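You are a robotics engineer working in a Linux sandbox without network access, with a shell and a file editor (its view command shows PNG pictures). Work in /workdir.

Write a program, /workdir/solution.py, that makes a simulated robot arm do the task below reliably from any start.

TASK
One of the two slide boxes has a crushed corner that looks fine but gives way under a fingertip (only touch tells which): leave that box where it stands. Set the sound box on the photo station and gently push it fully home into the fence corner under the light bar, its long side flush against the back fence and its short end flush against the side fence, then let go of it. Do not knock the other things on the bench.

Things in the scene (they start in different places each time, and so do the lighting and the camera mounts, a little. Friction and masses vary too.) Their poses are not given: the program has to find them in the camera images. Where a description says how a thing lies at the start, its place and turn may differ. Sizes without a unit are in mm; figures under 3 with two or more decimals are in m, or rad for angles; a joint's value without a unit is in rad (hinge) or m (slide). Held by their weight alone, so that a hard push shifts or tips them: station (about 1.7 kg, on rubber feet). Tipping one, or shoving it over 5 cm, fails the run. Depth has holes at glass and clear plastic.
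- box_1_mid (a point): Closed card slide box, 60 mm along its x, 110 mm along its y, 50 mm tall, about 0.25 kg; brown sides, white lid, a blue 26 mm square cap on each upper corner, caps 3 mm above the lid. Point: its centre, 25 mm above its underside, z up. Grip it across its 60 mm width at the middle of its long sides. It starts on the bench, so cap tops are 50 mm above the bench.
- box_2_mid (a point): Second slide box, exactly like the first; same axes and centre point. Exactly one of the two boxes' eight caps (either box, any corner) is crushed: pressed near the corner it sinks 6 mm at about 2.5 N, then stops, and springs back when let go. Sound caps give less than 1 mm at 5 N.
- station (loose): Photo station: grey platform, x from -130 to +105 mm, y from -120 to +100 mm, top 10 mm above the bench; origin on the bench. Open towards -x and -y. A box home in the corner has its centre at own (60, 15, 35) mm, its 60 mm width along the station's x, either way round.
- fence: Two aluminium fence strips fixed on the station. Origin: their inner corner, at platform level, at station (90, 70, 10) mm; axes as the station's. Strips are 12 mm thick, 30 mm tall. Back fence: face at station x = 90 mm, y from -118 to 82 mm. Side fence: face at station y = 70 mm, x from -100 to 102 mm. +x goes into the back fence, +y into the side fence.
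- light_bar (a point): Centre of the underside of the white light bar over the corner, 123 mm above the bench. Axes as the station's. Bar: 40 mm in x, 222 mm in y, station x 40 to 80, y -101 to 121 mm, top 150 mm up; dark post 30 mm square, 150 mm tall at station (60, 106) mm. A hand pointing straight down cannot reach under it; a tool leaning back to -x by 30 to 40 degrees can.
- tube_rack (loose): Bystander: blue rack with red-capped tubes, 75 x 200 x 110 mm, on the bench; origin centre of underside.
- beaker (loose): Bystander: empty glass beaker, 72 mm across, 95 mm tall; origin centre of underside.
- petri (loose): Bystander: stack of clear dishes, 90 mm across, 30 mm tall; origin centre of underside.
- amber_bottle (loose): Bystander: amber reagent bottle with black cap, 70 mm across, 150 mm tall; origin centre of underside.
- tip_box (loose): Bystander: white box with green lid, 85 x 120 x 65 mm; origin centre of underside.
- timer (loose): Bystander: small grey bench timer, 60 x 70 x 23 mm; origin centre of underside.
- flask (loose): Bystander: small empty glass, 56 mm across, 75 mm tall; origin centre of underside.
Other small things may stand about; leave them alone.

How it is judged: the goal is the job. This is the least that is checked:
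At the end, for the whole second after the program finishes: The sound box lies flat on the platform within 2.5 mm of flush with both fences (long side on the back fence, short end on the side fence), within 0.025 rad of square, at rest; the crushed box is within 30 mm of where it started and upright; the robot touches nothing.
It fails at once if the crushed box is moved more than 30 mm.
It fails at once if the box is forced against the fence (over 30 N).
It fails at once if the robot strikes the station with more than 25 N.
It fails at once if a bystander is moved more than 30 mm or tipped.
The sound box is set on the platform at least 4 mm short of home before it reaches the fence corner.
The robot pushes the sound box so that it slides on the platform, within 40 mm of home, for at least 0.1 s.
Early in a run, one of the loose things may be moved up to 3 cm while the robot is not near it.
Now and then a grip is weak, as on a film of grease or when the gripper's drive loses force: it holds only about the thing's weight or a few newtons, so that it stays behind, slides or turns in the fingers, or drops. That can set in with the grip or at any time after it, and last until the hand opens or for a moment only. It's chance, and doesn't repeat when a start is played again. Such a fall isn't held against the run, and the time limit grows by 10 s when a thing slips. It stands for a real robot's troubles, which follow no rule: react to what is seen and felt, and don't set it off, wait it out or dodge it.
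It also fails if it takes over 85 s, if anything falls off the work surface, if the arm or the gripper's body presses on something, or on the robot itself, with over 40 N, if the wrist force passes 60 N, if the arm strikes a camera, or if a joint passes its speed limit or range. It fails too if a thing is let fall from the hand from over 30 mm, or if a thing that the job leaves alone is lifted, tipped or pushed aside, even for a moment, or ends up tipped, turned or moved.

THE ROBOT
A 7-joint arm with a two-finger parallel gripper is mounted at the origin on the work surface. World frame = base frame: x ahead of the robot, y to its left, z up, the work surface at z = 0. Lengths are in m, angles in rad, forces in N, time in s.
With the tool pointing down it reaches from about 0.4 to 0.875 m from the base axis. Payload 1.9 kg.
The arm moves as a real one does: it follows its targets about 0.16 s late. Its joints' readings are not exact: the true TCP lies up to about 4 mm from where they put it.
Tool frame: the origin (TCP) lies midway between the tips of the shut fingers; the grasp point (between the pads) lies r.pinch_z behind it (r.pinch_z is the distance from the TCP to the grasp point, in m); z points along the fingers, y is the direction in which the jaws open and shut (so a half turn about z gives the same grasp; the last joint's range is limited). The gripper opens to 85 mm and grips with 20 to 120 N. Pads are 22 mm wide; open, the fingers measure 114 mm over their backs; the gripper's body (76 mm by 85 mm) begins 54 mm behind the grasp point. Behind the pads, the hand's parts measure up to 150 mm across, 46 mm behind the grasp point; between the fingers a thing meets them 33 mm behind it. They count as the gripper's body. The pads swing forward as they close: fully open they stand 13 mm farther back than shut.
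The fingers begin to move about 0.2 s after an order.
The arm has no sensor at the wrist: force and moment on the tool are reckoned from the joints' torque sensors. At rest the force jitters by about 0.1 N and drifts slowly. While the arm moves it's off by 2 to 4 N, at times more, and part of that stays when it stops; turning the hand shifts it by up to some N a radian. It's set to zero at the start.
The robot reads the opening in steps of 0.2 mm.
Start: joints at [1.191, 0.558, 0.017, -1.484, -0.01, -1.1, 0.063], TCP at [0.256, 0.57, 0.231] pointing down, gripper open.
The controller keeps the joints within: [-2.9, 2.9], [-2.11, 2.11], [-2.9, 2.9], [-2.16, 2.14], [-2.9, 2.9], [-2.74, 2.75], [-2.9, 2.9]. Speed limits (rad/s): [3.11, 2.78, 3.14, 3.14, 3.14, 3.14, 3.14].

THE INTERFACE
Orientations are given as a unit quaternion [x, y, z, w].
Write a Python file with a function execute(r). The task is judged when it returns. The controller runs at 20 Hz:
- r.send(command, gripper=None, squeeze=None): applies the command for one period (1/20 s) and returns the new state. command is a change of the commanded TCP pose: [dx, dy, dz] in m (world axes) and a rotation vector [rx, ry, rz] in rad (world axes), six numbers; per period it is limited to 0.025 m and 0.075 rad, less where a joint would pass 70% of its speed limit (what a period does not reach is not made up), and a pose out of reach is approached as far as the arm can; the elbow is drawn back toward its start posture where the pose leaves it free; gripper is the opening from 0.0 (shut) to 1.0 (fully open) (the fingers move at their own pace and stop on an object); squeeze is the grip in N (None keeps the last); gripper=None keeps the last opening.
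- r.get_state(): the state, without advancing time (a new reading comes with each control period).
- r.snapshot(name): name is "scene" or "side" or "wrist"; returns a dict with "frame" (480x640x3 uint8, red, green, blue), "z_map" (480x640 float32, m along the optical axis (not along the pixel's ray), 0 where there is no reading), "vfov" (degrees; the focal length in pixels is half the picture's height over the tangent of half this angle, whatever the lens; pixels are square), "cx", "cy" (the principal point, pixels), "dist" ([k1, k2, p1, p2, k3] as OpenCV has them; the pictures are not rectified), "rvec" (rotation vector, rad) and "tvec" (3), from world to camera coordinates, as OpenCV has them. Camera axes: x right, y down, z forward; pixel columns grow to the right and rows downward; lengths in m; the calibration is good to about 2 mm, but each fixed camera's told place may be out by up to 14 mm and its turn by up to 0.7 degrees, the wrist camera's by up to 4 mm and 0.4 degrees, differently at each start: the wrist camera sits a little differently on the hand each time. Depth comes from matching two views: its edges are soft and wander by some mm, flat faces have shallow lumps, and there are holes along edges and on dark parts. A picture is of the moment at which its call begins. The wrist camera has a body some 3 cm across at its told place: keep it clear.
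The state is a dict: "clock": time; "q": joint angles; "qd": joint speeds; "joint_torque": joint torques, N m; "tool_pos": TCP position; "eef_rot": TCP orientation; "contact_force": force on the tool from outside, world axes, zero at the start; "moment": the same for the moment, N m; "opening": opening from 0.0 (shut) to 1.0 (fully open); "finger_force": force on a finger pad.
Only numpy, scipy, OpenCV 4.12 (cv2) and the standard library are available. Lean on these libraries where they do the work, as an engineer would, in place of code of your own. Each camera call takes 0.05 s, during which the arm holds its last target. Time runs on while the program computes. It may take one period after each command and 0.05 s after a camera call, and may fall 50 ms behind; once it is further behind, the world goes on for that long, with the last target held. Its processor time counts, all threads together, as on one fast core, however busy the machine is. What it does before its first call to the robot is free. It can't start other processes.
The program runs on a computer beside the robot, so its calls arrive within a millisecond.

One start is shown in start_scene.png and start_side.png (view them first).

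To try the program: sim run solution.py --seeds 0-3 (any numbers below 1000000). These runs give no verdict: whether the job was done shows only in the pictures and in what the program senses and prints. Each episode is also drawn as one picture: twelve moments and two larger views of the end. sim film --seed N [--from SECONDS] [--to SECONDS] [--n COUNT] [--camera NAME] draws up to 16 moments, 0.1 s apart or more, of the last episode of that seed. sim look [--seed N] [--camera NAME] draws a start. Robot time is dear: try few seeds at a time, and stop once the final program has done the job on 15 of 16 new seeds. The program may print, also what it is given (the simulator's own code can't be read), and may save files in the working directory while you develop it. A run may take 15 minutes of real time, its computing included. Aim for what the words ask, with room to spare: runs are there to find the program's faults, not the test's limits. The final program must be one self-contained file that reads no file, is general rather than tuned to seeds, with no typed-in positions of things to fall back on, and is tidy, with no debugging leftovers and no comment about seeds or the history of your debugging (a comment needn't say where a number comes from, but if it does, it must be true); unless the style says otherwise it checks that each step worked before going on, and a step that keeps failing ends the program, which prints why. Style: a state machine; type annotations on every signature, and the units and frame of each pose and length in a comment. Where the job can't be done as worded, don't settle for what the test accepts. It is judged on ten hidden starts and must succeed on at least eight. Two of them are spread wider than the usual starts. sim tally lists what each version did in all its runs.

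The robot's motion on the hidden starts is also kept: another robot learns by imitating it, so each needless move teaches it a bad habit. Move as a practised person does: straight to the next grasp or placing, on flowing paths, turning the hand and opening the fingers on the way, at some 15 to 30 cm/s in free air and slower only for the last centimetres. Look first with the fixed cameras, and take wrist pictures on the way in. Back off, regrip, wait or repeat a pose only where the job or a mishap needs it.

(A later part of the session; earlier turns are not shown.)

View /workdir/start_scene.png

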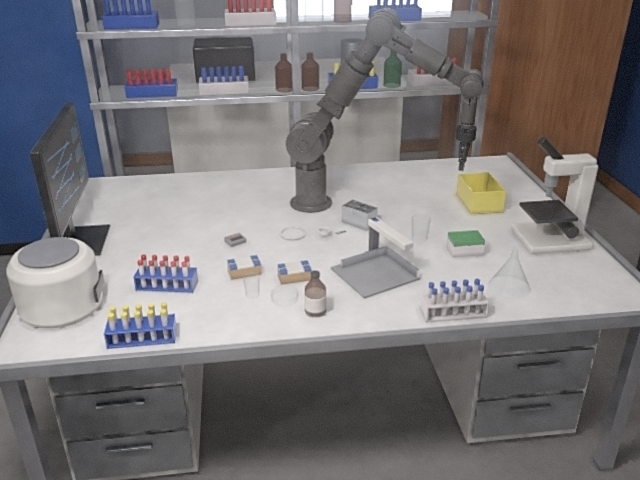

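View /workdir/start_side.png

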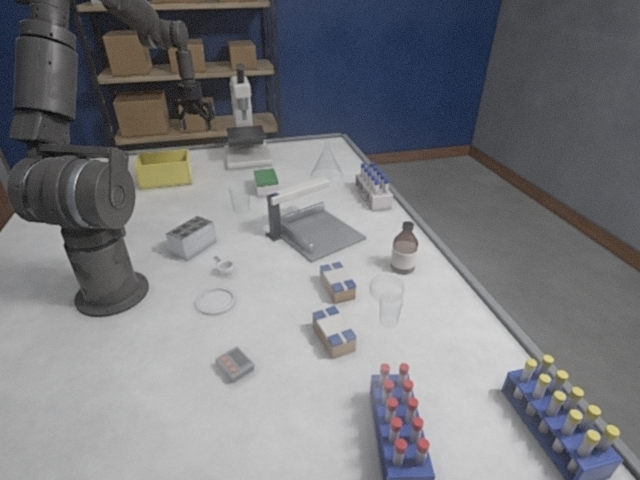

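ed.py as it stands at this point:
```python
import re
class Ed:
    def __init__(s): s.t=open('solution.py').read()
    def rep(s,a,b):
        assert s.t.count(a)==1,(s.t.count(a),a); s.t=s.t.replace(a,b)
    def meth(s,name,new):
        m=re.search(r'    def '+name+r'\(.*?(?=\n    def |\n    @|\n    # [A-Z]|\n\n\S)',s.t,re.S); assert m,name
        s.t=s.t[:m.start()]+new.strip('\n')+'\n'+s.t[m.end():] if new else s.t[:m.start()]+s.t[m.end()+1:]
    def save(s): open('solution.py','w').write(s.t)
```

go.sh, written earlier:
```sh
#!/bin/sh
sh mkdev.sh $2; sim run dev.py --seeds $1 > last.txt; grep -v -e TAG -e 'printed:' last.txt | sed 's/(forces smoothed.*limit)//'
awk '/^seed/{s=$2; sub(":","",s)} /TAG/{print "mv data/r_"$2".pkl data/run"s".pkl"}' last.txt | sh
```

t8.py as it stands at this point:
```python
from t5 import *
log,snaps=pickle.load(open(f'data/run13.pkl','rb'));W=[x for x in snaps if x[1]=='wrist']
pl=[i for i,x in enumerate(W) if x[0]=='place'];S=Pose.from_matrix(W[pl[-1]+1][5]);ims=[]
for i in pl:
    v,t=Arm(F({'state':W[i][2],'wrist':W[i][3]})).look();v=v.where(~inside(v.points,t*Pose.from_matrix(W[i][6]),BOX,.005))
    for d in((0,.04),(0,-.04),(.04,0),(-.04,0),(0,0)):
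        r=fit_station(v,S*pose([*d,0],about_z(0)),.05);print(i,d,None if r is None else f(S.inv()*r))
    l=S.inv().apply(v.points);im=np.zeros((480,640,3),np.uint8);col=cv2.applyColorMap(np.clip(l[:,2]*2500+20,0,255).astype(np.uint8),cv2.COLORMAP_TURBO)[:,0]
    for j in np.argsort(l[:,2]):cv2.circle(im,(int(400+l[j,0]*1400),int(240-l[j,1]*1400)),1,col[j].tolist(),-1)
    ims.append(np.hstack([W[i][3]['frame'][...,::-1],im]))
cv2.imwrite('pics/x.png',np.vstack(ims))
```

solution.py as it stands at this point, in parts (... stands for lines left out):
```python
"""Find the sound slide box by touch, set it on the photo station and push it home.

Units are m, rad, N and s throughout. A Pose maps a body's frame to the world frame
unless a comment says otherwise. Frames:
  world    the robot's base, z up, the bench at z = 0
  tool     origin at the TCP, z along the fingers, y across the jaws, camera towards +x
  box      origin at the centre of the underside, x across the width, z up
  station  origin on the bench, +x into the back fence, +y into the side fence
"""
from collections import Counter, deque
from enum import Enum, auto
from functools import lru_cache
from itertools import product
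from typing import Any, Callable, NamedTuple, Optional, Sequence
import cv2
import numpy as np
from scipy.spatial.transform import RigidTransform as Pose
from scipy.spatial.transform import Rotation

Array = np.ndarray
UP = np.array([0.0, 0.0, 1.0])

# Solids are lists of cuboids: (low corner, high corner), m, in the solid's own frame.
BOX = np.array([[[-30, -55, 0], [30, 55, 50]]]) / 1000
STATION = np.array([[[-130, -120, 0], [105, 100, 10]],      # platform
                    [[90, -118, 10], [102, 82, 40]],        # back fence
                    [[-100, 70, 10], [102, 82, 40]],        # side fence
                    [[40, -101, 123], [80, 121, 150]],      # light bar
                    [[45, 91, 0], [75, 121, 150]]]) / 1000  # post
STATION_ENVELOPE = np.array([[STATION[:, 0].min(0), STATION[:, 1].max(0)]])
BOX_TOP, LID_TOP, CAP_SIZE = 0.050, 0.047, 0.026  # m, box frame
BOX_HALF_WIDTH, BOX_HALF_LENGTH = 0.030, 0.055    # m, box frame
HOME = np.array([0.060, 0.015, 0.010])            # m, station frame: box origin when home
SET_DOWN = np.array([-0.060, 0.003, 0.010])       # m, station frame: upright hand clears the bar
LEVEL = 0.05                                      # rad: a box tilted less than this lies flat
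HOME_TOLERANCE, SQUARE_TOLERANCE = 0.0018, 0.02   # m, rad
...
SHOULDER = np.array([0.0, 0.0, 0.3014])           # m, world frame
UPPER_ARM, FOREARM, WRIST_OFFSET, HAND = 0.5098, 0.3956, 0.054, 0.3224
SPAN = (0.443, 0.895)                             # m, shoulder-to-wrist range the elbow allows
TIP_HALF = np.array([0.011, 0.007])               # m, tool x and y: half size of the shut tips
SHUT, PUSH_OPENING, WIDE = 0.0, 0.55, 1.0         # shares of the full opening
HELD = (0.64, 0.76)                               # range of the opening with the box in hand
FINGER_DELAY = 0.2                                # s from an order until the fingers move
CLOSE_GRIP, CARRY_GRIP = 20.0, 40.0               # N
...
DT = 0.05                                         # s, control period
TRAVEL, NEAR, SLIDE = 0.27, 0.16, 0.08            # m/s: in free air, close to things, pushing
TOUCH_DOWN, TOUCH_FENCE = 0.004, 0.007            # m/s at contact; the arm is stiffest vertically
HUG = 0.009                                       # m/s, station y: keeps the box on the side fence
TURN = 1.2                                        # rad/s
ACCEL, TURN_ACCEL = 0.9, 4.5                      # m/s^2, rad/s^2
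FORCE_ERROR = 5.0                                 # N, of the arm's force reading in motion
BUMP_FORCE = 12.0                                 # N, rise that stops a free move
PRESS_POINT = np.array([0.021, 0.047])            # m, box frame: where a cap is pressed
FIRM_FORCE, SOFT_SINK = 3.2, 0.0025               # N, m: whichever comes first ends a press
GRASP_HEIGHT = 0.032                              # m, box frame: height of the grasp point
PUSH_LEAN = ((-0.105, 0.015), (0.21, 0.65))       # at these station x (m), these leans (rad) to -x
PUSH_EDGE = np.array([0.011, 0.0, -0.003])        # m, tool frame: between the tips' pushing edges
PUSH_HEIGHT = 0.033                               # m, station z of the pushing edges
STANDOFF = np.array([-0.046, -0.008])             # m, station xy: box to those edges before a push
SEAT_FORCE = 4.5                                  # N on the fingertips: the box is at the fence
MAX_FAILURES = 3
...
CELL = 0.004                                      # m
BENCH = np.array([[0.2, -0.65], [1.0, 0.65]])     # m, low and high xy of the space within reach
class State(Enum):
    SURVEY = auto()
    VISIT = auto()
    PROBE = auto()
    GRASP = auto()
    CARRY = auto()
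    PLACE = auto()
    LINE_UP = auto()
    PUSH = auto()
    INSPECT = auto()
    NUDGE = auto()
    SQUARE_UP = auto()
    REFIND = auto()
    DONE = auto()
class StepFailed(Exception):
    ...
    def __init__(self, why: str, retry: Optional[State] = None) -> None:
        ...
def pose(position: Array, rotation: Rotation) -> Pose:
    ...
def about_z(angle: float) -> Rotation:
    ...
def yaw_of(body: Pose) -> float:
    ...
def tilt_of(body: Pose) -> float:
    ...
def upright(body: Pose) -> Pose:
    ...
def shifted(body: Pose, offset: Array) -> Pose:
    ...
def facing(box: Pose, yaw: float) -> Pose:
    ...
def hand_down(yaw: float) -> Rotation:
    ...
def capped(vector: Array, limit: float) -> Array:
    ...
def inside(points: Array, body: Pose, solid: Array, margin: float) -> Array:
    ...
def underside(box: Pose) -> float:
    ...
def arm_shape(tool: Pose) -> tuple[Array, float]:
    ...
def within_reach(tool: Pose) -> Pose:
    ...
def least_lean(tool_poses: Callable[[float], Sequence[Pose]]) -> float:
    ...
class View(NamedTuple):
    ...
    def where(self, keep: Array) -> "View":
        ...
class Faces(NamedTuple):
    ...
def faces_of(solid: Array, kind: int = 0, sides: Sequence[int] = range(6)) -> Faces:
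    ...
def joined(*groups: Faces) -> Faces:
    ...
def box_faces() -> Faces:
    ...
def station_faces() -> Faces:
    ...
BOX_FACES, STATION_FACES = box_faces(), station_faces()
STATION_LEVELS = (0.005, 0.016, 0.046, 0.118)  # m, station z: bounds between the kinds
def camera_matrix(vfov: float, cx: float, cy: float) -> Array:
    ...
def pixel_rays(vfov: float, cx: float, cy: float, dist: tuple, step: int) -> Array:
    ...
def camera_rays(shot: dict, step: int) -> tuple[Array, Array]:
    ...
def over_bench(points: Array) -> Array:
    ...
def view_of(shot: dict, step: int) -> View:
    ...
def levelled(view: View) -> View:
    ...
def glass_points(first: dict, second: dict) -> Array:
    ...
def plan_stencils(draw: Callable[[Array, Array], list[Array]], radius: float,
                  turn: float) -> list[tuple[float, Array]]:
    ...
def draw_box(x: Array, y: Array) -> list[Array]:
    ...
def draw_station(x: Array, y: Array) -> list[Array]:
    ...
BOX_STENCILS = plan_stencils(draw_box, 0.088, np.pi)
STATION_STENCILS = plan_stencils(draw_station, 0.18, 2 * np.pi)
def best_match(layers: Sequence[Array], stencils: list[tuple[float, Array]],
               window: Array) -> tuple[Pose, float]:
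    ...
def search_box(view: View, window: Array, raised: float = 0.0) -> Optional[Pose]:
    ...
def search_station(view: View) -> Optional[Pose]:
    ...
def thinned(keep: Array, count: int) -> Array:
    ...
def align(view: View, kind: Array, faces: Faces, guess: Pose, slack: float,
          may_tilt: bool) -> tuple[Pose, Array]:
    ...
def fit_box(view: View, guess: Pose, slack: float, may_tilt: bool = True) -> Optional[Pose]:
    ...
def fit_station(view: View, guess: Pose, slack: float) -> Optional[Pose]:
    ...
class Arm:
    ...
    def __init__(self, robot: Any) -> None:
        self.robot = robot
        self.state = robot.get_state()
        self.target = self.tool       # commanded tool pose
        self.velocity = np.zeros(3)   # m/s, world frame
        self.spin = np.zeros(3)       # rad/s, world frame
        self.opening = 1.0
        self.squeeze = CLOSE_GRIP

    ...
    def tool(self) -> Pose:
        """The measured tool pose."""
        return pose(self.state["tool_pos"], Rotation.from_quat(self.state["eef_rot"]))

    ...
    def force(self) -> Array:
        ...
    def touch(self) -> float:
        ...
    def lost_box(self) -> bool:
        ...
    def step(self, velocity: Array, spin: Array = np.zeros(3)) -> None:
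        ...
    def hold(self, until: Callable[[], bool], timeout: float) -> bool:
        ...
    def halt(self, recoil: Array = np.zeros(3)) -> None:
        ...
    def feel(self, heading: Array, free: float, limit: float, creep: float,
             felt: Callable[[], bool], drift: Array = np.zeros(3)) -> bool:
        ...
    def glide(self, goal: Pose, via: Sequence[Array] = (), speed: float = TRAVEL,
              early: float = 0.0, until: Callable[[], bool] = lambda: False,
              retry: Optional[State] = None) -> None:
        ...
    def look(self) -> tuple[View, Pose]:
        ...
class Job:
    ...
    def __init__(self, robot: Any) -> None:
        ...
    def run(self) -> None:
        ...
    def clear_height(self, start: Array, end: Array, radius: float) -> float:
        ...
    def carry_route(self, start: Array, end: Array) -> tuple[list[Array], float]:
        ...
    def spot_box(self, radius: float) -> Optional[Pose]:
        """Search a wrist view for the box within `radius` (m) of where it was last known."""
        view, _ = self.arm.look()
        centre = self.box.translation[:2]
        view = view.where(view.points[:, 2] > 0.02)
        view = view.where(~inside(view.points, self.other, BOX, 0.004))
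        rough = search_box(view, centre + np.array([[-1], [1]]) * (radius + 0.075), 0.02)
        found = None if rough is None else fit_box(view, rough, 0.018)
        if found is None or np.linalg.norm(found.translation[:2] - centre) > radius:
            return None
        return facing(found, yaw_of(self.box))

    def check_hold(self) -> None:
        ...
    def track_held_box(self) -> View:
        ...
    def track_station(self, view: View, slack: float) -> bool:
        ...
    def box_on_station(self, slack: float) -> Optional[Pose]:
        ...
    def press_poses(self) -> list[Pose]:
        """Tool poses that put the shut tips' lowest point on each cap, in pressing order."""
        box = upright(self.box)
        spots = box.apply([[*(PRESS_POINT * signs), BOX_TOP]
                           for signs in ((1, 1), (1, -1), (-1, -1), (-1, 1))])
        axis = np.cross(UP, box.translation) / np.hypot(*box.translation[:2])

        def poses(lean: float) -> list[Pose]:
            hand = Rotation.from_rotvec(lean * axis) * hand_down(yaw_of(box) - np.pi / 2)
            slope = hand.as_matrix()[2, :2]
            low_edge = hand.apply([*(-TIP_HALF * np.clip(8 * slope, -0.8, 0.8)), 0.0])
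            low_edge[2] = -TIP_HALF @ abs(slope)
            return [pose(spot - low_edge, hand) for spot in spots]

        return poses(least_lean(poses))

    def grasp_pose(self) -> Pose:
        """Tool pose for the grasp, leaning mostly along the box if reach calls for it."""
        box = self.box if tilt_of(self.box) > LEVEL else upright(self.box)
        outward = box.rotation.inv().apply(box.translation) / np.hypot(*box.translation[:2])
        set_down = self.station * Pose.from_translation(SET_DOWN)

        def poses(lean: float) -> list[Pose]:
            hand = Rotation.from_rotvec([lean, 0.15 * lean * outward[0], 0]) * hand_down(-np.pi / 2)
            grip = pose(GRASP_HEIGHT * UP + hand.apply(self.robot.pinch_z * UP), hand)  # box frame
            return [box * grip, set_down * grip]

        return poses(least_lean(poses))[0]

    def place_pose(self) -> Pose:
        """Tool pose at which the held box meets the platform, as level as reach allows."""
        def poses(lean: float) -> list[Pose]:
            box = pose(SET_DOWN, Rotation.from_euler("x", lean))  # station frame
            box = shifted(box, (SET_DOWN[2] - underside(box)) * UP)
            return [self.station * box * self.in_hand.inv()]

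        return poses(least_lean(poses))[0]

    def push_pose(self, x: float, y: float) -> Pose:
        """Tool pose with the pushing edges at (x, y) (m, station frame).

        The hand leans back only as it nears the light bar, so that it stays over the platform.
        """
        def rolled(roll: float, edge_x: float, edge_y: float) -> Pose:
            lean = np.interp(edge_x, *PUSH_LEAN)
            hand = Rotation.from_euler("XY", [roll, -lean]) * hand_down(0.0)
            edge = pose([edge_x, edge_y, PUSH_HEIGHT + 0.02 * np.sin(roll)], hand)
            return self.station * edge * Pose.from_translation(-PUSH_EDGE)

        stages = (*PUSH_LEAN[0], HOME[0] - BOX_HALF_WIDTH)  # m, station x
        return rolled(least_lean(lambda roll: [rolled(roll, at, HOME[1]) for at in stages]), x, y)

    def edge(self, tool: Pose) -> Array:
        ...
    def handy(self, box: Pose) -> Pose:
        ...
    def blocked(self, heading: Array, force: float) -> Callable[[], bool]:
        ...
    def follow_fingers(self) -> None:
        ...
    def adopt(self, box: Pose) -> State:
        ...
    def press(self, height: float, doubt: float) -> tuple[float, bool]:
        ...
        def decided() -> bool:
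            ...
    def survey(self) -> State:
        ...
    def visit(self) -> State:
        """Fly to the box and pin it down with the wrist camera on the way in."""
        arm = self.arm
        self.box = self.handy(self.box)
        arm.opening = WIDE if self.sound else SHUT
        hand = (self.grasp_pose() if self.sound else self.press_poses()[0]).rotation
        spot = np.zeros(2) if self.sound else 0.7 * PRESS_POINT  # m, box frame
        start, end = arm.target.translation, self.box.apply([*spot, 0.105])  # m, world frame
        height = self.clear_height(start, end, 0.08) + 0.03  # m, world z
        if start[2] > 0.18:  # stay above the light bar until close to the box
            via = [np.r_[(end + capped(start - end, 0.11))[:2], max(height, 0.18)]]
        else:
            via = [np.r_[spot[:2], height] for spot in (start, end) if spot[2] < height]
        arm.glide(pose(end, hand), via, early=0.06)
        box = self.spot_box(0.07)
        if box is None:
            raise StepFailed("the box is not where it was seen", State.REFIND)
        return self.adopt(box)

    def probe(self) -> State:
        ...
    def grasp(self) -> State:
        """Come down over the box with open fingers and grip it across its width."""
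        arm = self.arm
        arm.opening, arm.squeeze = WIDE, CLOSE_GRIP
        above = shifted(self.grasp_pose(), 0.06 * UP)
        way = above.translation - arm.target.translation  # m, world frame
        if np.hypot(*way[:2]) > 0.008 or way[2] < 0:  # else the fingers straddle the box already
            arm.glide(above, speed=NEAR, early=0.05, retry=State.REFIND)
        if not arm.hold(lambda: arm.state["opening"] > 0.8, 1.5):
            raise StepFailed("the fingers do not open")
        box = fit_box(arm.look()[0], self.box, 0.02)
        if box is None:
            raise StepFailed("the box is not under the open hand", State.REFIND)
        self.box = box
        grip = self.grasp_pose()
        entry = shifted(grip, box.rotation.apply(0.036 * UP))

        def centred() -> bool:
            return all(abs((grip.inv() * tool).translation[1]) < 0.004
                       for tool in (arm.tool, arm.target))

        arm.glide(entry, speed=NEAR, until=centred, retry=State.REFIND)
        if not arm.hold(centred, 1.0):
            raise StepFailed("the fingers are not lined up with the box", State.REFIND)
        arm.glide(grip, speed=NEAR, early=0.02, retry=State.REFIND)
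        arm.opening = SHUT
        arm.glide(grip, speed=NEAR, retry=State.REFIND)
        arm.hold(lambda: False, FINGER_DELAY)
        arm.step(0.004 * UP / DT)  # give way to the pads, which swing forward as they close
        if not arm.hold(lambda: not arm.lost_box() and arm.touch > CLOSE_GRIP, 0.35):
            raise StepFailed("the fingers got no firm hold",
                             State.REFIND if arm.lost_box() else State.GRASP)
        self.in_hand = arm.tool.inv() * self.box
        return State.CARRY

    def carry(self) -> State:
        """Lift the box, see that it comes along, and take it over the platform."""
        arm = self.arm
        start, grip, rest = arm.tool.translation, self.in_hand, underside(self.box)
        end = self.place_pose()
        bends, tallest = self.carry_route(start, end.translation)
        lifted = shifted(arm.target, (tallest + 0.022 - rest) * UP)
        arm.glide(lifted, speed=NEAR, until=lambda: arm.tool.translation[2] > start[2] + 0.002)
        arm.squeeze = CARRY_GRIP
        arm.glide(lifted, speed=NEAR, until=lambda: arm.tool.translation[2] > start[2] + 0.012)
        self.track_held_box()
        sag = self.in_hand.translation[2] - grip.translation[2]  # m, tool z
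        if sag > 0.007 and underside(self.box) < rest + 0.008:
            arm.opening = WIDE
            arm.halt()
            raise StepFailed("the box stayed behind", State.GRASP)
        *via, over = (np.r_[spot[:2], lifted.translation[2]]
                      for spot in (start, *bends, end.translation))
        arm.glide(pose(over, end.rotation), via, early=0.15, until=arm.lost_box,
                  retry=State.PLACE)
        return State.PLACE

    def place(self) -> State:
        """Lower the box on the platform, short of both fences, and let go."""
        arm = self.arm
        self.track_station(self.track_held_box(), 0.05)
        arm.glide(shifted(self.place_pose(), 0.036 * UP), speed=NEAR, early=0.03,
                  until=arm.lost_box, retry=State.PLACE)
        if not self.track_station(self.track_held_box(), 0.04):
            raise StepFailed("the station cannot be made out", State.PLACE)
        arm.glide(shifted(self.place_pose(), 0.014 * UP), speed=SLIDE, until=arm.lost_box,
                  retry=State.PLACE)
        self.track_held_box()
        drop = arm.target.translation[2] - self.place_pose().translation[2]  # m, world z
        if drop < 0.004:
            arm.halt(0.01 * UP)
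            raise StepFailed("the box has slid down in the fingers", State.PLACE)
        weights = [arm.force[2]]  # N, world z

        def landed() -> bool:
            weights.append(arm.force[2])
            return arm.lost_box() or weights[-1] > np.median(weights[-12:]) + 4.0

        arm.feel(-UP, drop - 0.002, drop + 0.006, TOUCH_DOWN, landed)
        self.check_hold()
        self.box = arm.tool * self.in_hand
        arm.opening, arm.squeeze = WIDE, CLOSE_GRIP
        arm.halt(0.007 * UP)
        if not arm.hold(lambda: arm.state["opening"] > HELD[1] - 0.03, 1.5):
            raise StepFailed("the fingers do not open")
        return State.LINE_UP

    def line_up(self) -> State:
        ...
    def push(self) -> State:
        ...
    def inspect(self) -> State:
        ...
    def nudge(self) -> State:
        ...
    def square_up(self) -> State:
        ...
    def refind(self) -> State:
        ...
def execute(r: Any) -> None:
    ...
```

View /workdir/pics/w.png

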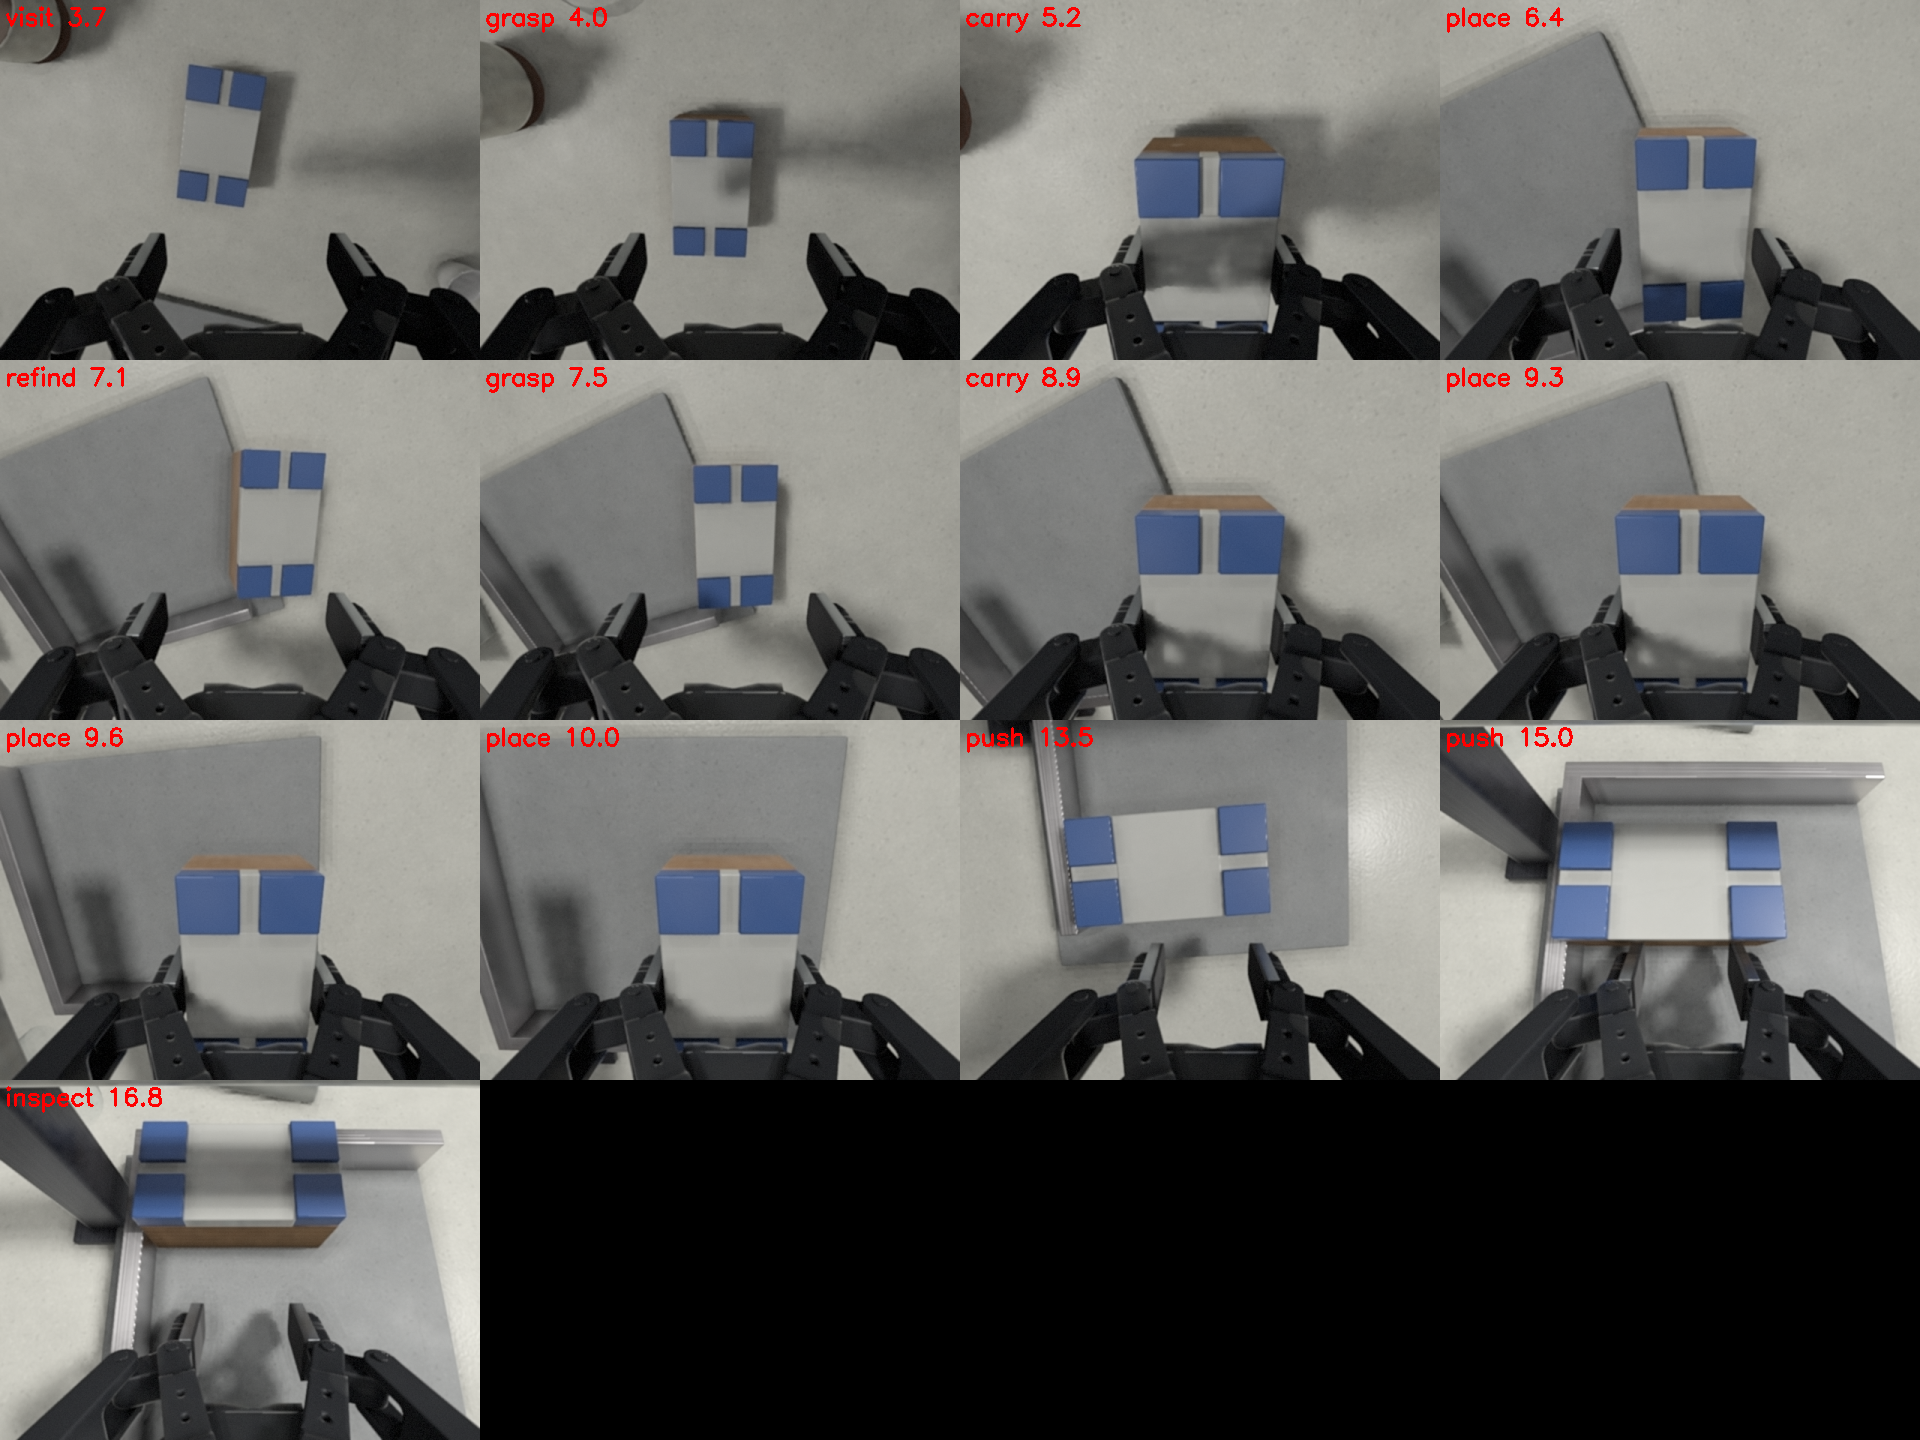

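```bash
cd /workdir; python3 - <<'E'
from ed import Ed
e=Ed()
e.rep('''        if found is None or np.linalg.norm(found.translation[:2] - centre) > radius:
''','''        if (found is None or np.linalg.norm(found.translation[:2] - centre) > radius
                or np.linalg.norm(found.translation - self.other.translation) < 0.045):
''')
e.rep("        centre = self.box.translation[:2]\n","        centre = self.box.translation[:2]  # m, world frame\n")
e.rep('''        spot = np.zeros(2) if self.sound else 0.7 * PRESS_POINT  # m, box frame
        start, end = arm.target.translation, self.box.apply([*spot, 0.105])''','''        aim = np.zeros(2) if self.sound else 0.7 * PRESS_POINT  # m, box frame
        start, end = arm.target.translation, self.box.apply([*aim, 0.105])''')
e.rep('''        start, grip, rest = arm.tool.translation, self.in_hand, underside(self.box)
        end = self.place_pose()
''','''        start, rest = arm.tool.translation, underside(self.box)  # m, world frame
        grip = self.in_hand                                      # box pose in the tool frame
        end = self.place_pose()
''')
e.rep('''        arm.feel(-UP, drop - 0.002,''','''        # A weak grip lets the box land unfelt, so running out of travel is no fault here.
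        arm.feel(-UP, drop - 0.002,''')
e.rep("        arm.hold(lambda: False, FINGER_DELAY)\n","        arm.hold(lambda: arm.touch > 0, FINGER_DELAY)\n")
e.rep('''        self.target = self.tool       # commanded tool pose''','''        self.target = self.tool       # commanded tool pose, world frame''')
e.rep('"""The measured tool pose."""','"""The measured tool pose, world frame."""')
e.rep('''"""Tool poses that put the shut tips' lowest point on each cap, in pressing order."""''','''"""World tool poses that put the shut tips' lowest point on each cap in turn."""''')
e.rep('"""Tool pose for the grasp,','"""World tool pose for the grasp,')
e.rep('"""Tool pose at which','"""World tool pose at which')
e.rep('"""Tool pose with the','"""World tool pose with the')
e.rep('''Units are m, rad, N and s throughout. A Pose maps a body's frame to the world frame
unless a comment says otherwise. Frames:''','''Units are m, rad, N and s throughout. A Pose maps a body's frame to the world frame, and
a multiple of UP is a world offset in m, unless a comment says otherwise. Frames:''')
e.rep("# Solids are lists of cuboids: (low corner, high corner), m, in the solid's own frame.","# Solids are lists of cuboids (low corner, high corner) in the solid's own frame, mm turned to m.")
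e.save()
import ast
t=ast.parse(e.t)
print([n.name for n in ast.walk(t) if isinstance(n,ast.FunctionDef) and (n.returns is None or any(a.annotation is None and a.arg!='self' for a in n.args.args))],max(map(len,e.t.splitlines())))
import re;print([w for w in set(re.findall(r'\b[A-Z][A-Z_]{2,}\b',e.t)) if len(re.findall(r'\b'+w+r'\b',e.t))==1])
E
(cat inj_fault.py; cat <<'E'
MODE='none';TURNED=0
_pu=Job.push
def _p2(self):
    global HUG
    HUG=.009 if self.failures[State.INSPECT] else -.006
    return _pu(self)
Job.push=_p2
E
) > inj.py; sh go.sh 19 inj.py
(cat inj_fault.py; echo "MODE='none';TURNED=0;SPAN=(0.53,0.895)") > inj.py; sh go.sh 19 inj.py
```

```text
[] 100
['BORDER_CONSTANT', 'MORPH_CROSS', 'MORPH_CLOSE', 'MORPH_OPEN', 'MORPH_GRADIENT']
seed 19: ran (21.32 s, 0.87 s of it while the program computed)
  peaks : {'wrist_N': 14.82, 'joint_speed': 0.41}
    INSPECT: gaps -0.7 mm (back) and 3.8 mm (side), -0.002 rad off square; going to NUDGE
    Measured gaps -0.5 mm (back) and 0.4 mm (side), -0.002 rad off square.
    The sound box is home.
    survey@0.0:0N visit@1.0:6N grasp@3.9:22N carry@5.1:15N place@6.7:7N line_up@8.6:5N push@10.5:6N inspect@13.3:3N nudge@13.9:8N square_up@16.8:4N push@17.4:7N inspect@19.4:3N
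seed 19 drawn, picture: /workdir/pics/film_53_19.png
1 run
seed 19: ran (15.81 s, 0.86 s of it while the program computed)
  peaks : {'wrist_N': 6.84, 'joint_speed': 0.4}
    Measured gaps -0.5 mm (back) and 0.2 mm (side), -0.003 rad off square.
    The sound box is home.
    survey@0.0:0N visit@1.0:5N grasp@4.0:20N carry@5.2:8N place@6.8:7N line_up@9.2:5N push@11.2:6N inspect@13.9:4N
seed 19 drawn, picture: /workdir/pics/film_54_19.png
1 run
```

```bash
cd /workdir; sim run solution.py --seeds 1000-1007 | tee f1.txt | grep -v -e printed: | sed 's/(forces smoothed.*limit)//'
```

```text
seed 1000: ran (26.05 s, 0.85 s of it while the program computed)
  peaks : {'wrist_N': 12.69, 'joint_speed': 0.44}
    Cap 4 of the first box gave way: the other box is sound.
    Measured gaps -0.8 mm (back) and 0.1 mm (side), -0.004 rad off square.
    The sound box is home.
seed 1001: ran (24.2 s, 0.9 s of it while the program computed)
  peaks : {'wrist_N': 10.0, 'joint_speed': 0.43}
    Cap 2 of the first box gave way: the other box is sound.
    Measured gaps 0.4 mm (back) and 0.6 mm (side), 0.001 rad off square.
    The sound box is home.
seed 1002: ran (26.27 s, 0.92 s of it while the program computed)
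  peaks : {'wrist_N': 9.8, 'joint_speed': 0.39}
    All four caps of the first box are firm: it is sound.
    Measured gaps 0.7 mm (back) and 0.1 mm (side), 0.002 rad off square.
    The sound box is home.
seed 1003: ran (27.15 s, 0.9 s of it while the program computed)
  peaks : {'wrist_N': 13.41, 'joint_speed': 0.39}
    Cap 4 of the first box gave way: the other box is sound.
    Measured gaps -0.2 mm (back) and 0.9 mm (side), 0.001 rad off square.
    The sound box is home.
seed 1004: ran (25.37 s, 0.78 s of it while the program computed)
  peaks : {'wrist_N': 18.23, 'joint_speed': 0.38}
    All four caps of the first box are firm: it is sound.
    Measured gaps 0.3 mm (back) and 0.1 mm (side), 0.002 rad off square.
    The sound box is home.
seed 1005: ran (25.22 s, 0.92 s of it while the program computed)
  peaks : {'wrist_N': 10.39, 'joint_speed': 0.4}
    All four caps of the first box are firm: it is sound.
    Measured gaps -0.6 mm (back) and -0.0 mm (side), -0.003 rad off square.
    The sound box is home.
seed 1006: ran (24.82 s, 0.88 s of it while the program computed)
  peaks : {'wrist_N': 8.07, 'joint_speed': 0.4}
    Cap 2 of the first box gave way: the other box is sound.
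    Measured gaps 0.2 mm (back) and -0.8 mm (side), 0.003 rad off square.
    The sound box is home.
seed 1007: ran (25.33 s, 0.88 s of it while the program computed)
  peaks : {'wrist_N': 10.67, 'joint_speed': 0.39}
    All four caps of the first box are firm: it is sound.
    Measured gaps -0.2 mm (back) and 0.4 mm (side), 0.000 rad off square.
    The sound box is home.
seed 1000 drawn, picture: /workdir/pics/film_62_1000.png
seed 1001 drawn, picture: /workdir/pics/film_62_1001.png
seed 1002 drawn, picture: /workdir/pics/film_62_1002.png
seed 1003 drawn, picture: /workdir/pics/film_62_1003.png
seed 1004 drawn, picture: /workdir/pics/film_62_1004.png
seed 1005 drawn, picture: /workdir/pics/film_62_1005.png
seed 1006 drawn, picture: /workdir/pics/film_62_1006.png
seed 1007 drawn, picture: /workdir/pics/film_62_1007.png
8 run
```

```bash
cd /workdir; sim run solution.py --seeds 1008-1015 | tee f2.txt | grep -v -e printed: -e drawn | sed 's/(forces smoothed.*limit)//'; python3 - <<'E'
import re,cv2,numpy as np
ims=[]
for s,p in re.findall(r'seed (\d+) drawn, picture: (\S+)',open('f1.txt').read()+open('f2.txt').read()):
    im=cv2.resize(cv2.imread(p)[675:],(660,248),interpolation=cv2.INTER_AREA);cv2.putText(im,s,(5,240),0,.8,(0,0,255),2);ims.append(im)
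while len(ims)%3:ims.append(ims[0]*0)
cv2.imwrite('pics/x.png',np.vstack([np.hstack(ims[i:i+3]) for i in range(0,len(ims),3)]))
E
sim tally | tail -30
```

View /workdir/pics/x.png

```text
seed 1008: ran (25.36 s, 0.86 s of it while the program computed)
  peaks : {'wrist_N': 12.91, 'joint_speed': 0.4}
    All four caps of the first box are firm: it is sound.
    Measured gaps 0.1 mm (back) and 0.2 mm (side), -0.001 rad off square.
    The sound box is home.
seed 1009: ran (25.07 s, 0.87 s of it while the program computed)
  peaks : {'wrist_N': 12.74, 'joint_speed': 0.38}
    All four caps of the first box are firm: it is sound.
    Measured gaps 0.6 mm (back) and -0.5 mm (side), 0.003 rad off square.
    The sound box is home.
seed 1010: ran (24.72 s, 0.87 s of it while the program computed)
  peaks : {'wrist_N': 15.12, 'joint_speed': 0.39}
    All four caps of the first box are firm: it is sound.
    Measured gaps -0.6 mm (back) and 0.1 mm (side), -0.002 rad off square.
    The sound box is home.
seed 1011: ran (24.57 s, 0.88 s of it while the program computed)
  peaks : {'wrist_N': 14.91, 'joint_speed': 0.47}
    All four caps of the first box are firm: it is sound.
    Measured gaps -0.3 mm (back) and -0.1 mm (side), 0.001 rad off square.
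    The sound box is home.
seed 1012: ran (25.14 s, 0.79 s of it while the program computed)
  peaks : {'wrist_N': 9.26, 'joint_speed': 0.38}
    All four caps of the first box are firm: it is sound.
    Measured gaps -0.3 mm (back) and 0.2 mm (side), -0.002 rad off square.
    The sound box is home.
seed 1013: ran (24.53 s, 0.88 s of it while the program computed)
  peaks : {'wrist_N': 7.51, 'joint_speed': 0.38}
    Cap 2 of the first box gave way: the other box is sound.
    Measured gaps -0.2 mm (back) and 0.0 mm (side), -0.001 rad off square.
    The sound box is home.
seed 1014: ran (24.78 s, 0.88 s of it while the program computed)
  peaks : {'wrist_N': 15.51, 'joint_speed': 0.38}
    All four caps of the first box are firm: it is sound.
    Measured gaps 0.1 mm (back) and 0.1 mm (side), 0.000 rad off square.
    The sound box is home.
seed 1015: ran (27.49 s, 0.89 s of it while the program computed)
  peaks : {'wrist_N': 9.95, 'joint_speed': 0.46}
    Cap 4 of the first box gave way: the other box is sound.
    Measured gaps 0.2 mm (back) and -0.0 mm (side), 0.001 rad off square.
    The sound box is home.
8 run
versions 1-10: 43 runs
version 11, dev.py: 1 runs, on seeds 19; peak wrist force 14 N, highest fall 2 mm, largest shift of a thing to be left alone 0 mm
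version 12, dev.py: 1 runs, on seeds 21; peak wrist force 7 N, highest fall 14 mm, largest shift of a thing to be left alone 0 mm
version 13, dev.py: 1 runs, on seeds 20; peak wrist force 13 N, highest fall 16 mm, largest shift of a thing to be left alone 0 mm
version 14, dev.py: 1 runs, on seeds 22; peak wrist force 60 N, highest fall 23 mm, largest shift of a thing to be left alone 0 mm
version 15, dev.py: 1 runs, on seeds 17; peak wrist force 67 N, highest fall 0 mm, largest shift of a thing to be left alone 0 mm
version 16, dev.py: 1 runs, on seeds 21; peak wrist force 24 N, highest fall 12 mm, largest shift of a thing to be left alone 0 mm
version 17, dev.py: 1 runs, on seeds 22; peak wrist force 8 N, highest fall 15 mm, largest shift of a thing to be left alone 0 mm
version 18, dev.py: 1 runs, on seeds 21; peak wrist force 6 N, highest fall 1 mm, largest shift of a thing to be left alone 0 mm
version 19, dev.py: 1 runs, on seeds 21; peak wrist force 8 N, highest fall 17 mm, largest shift of a thing to be left alone 0 mm
version 20, dev.py: 1 runs, on seeds 19; peak wrist force 15 N, highest fall 2 mm, largest shift of a thing to be left alone 0 mm
version 21, dev.py: 1 runs, on seeds 19; peak wrist force 7 N, highest fall 1 mm, largest shift of a thing to be left alone 0 mm
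version 22, solution.py as it stands: 16 runs, on seeds 1000-1015; peak wrist force 18 N, highest fall 2 mm, largest shift of a thing to be left alone 2 mm
```

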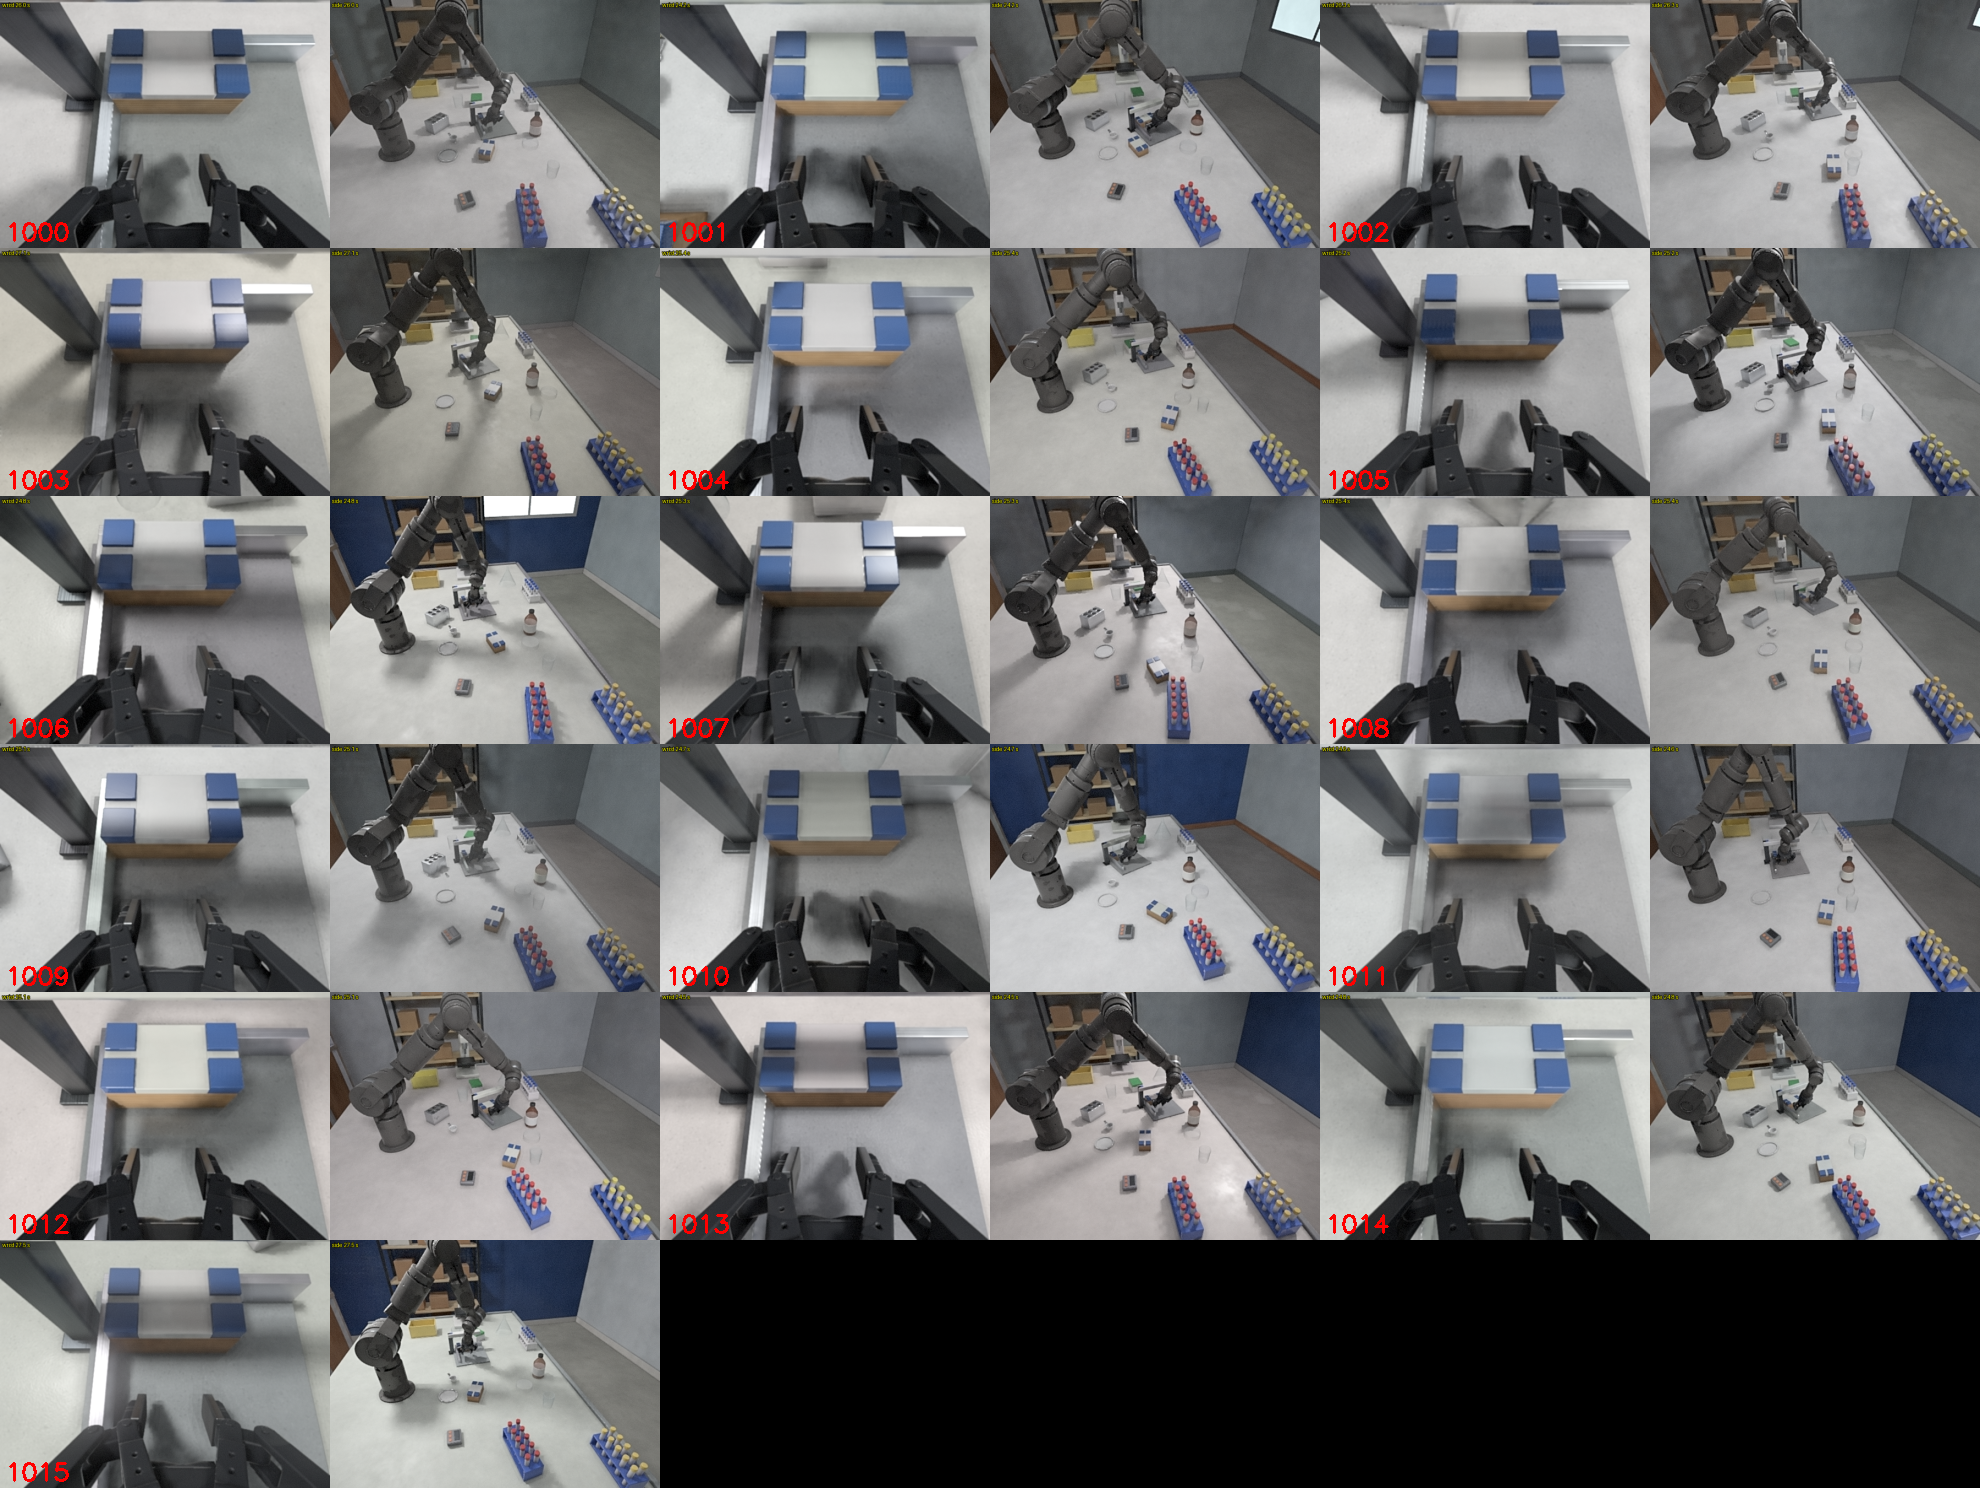

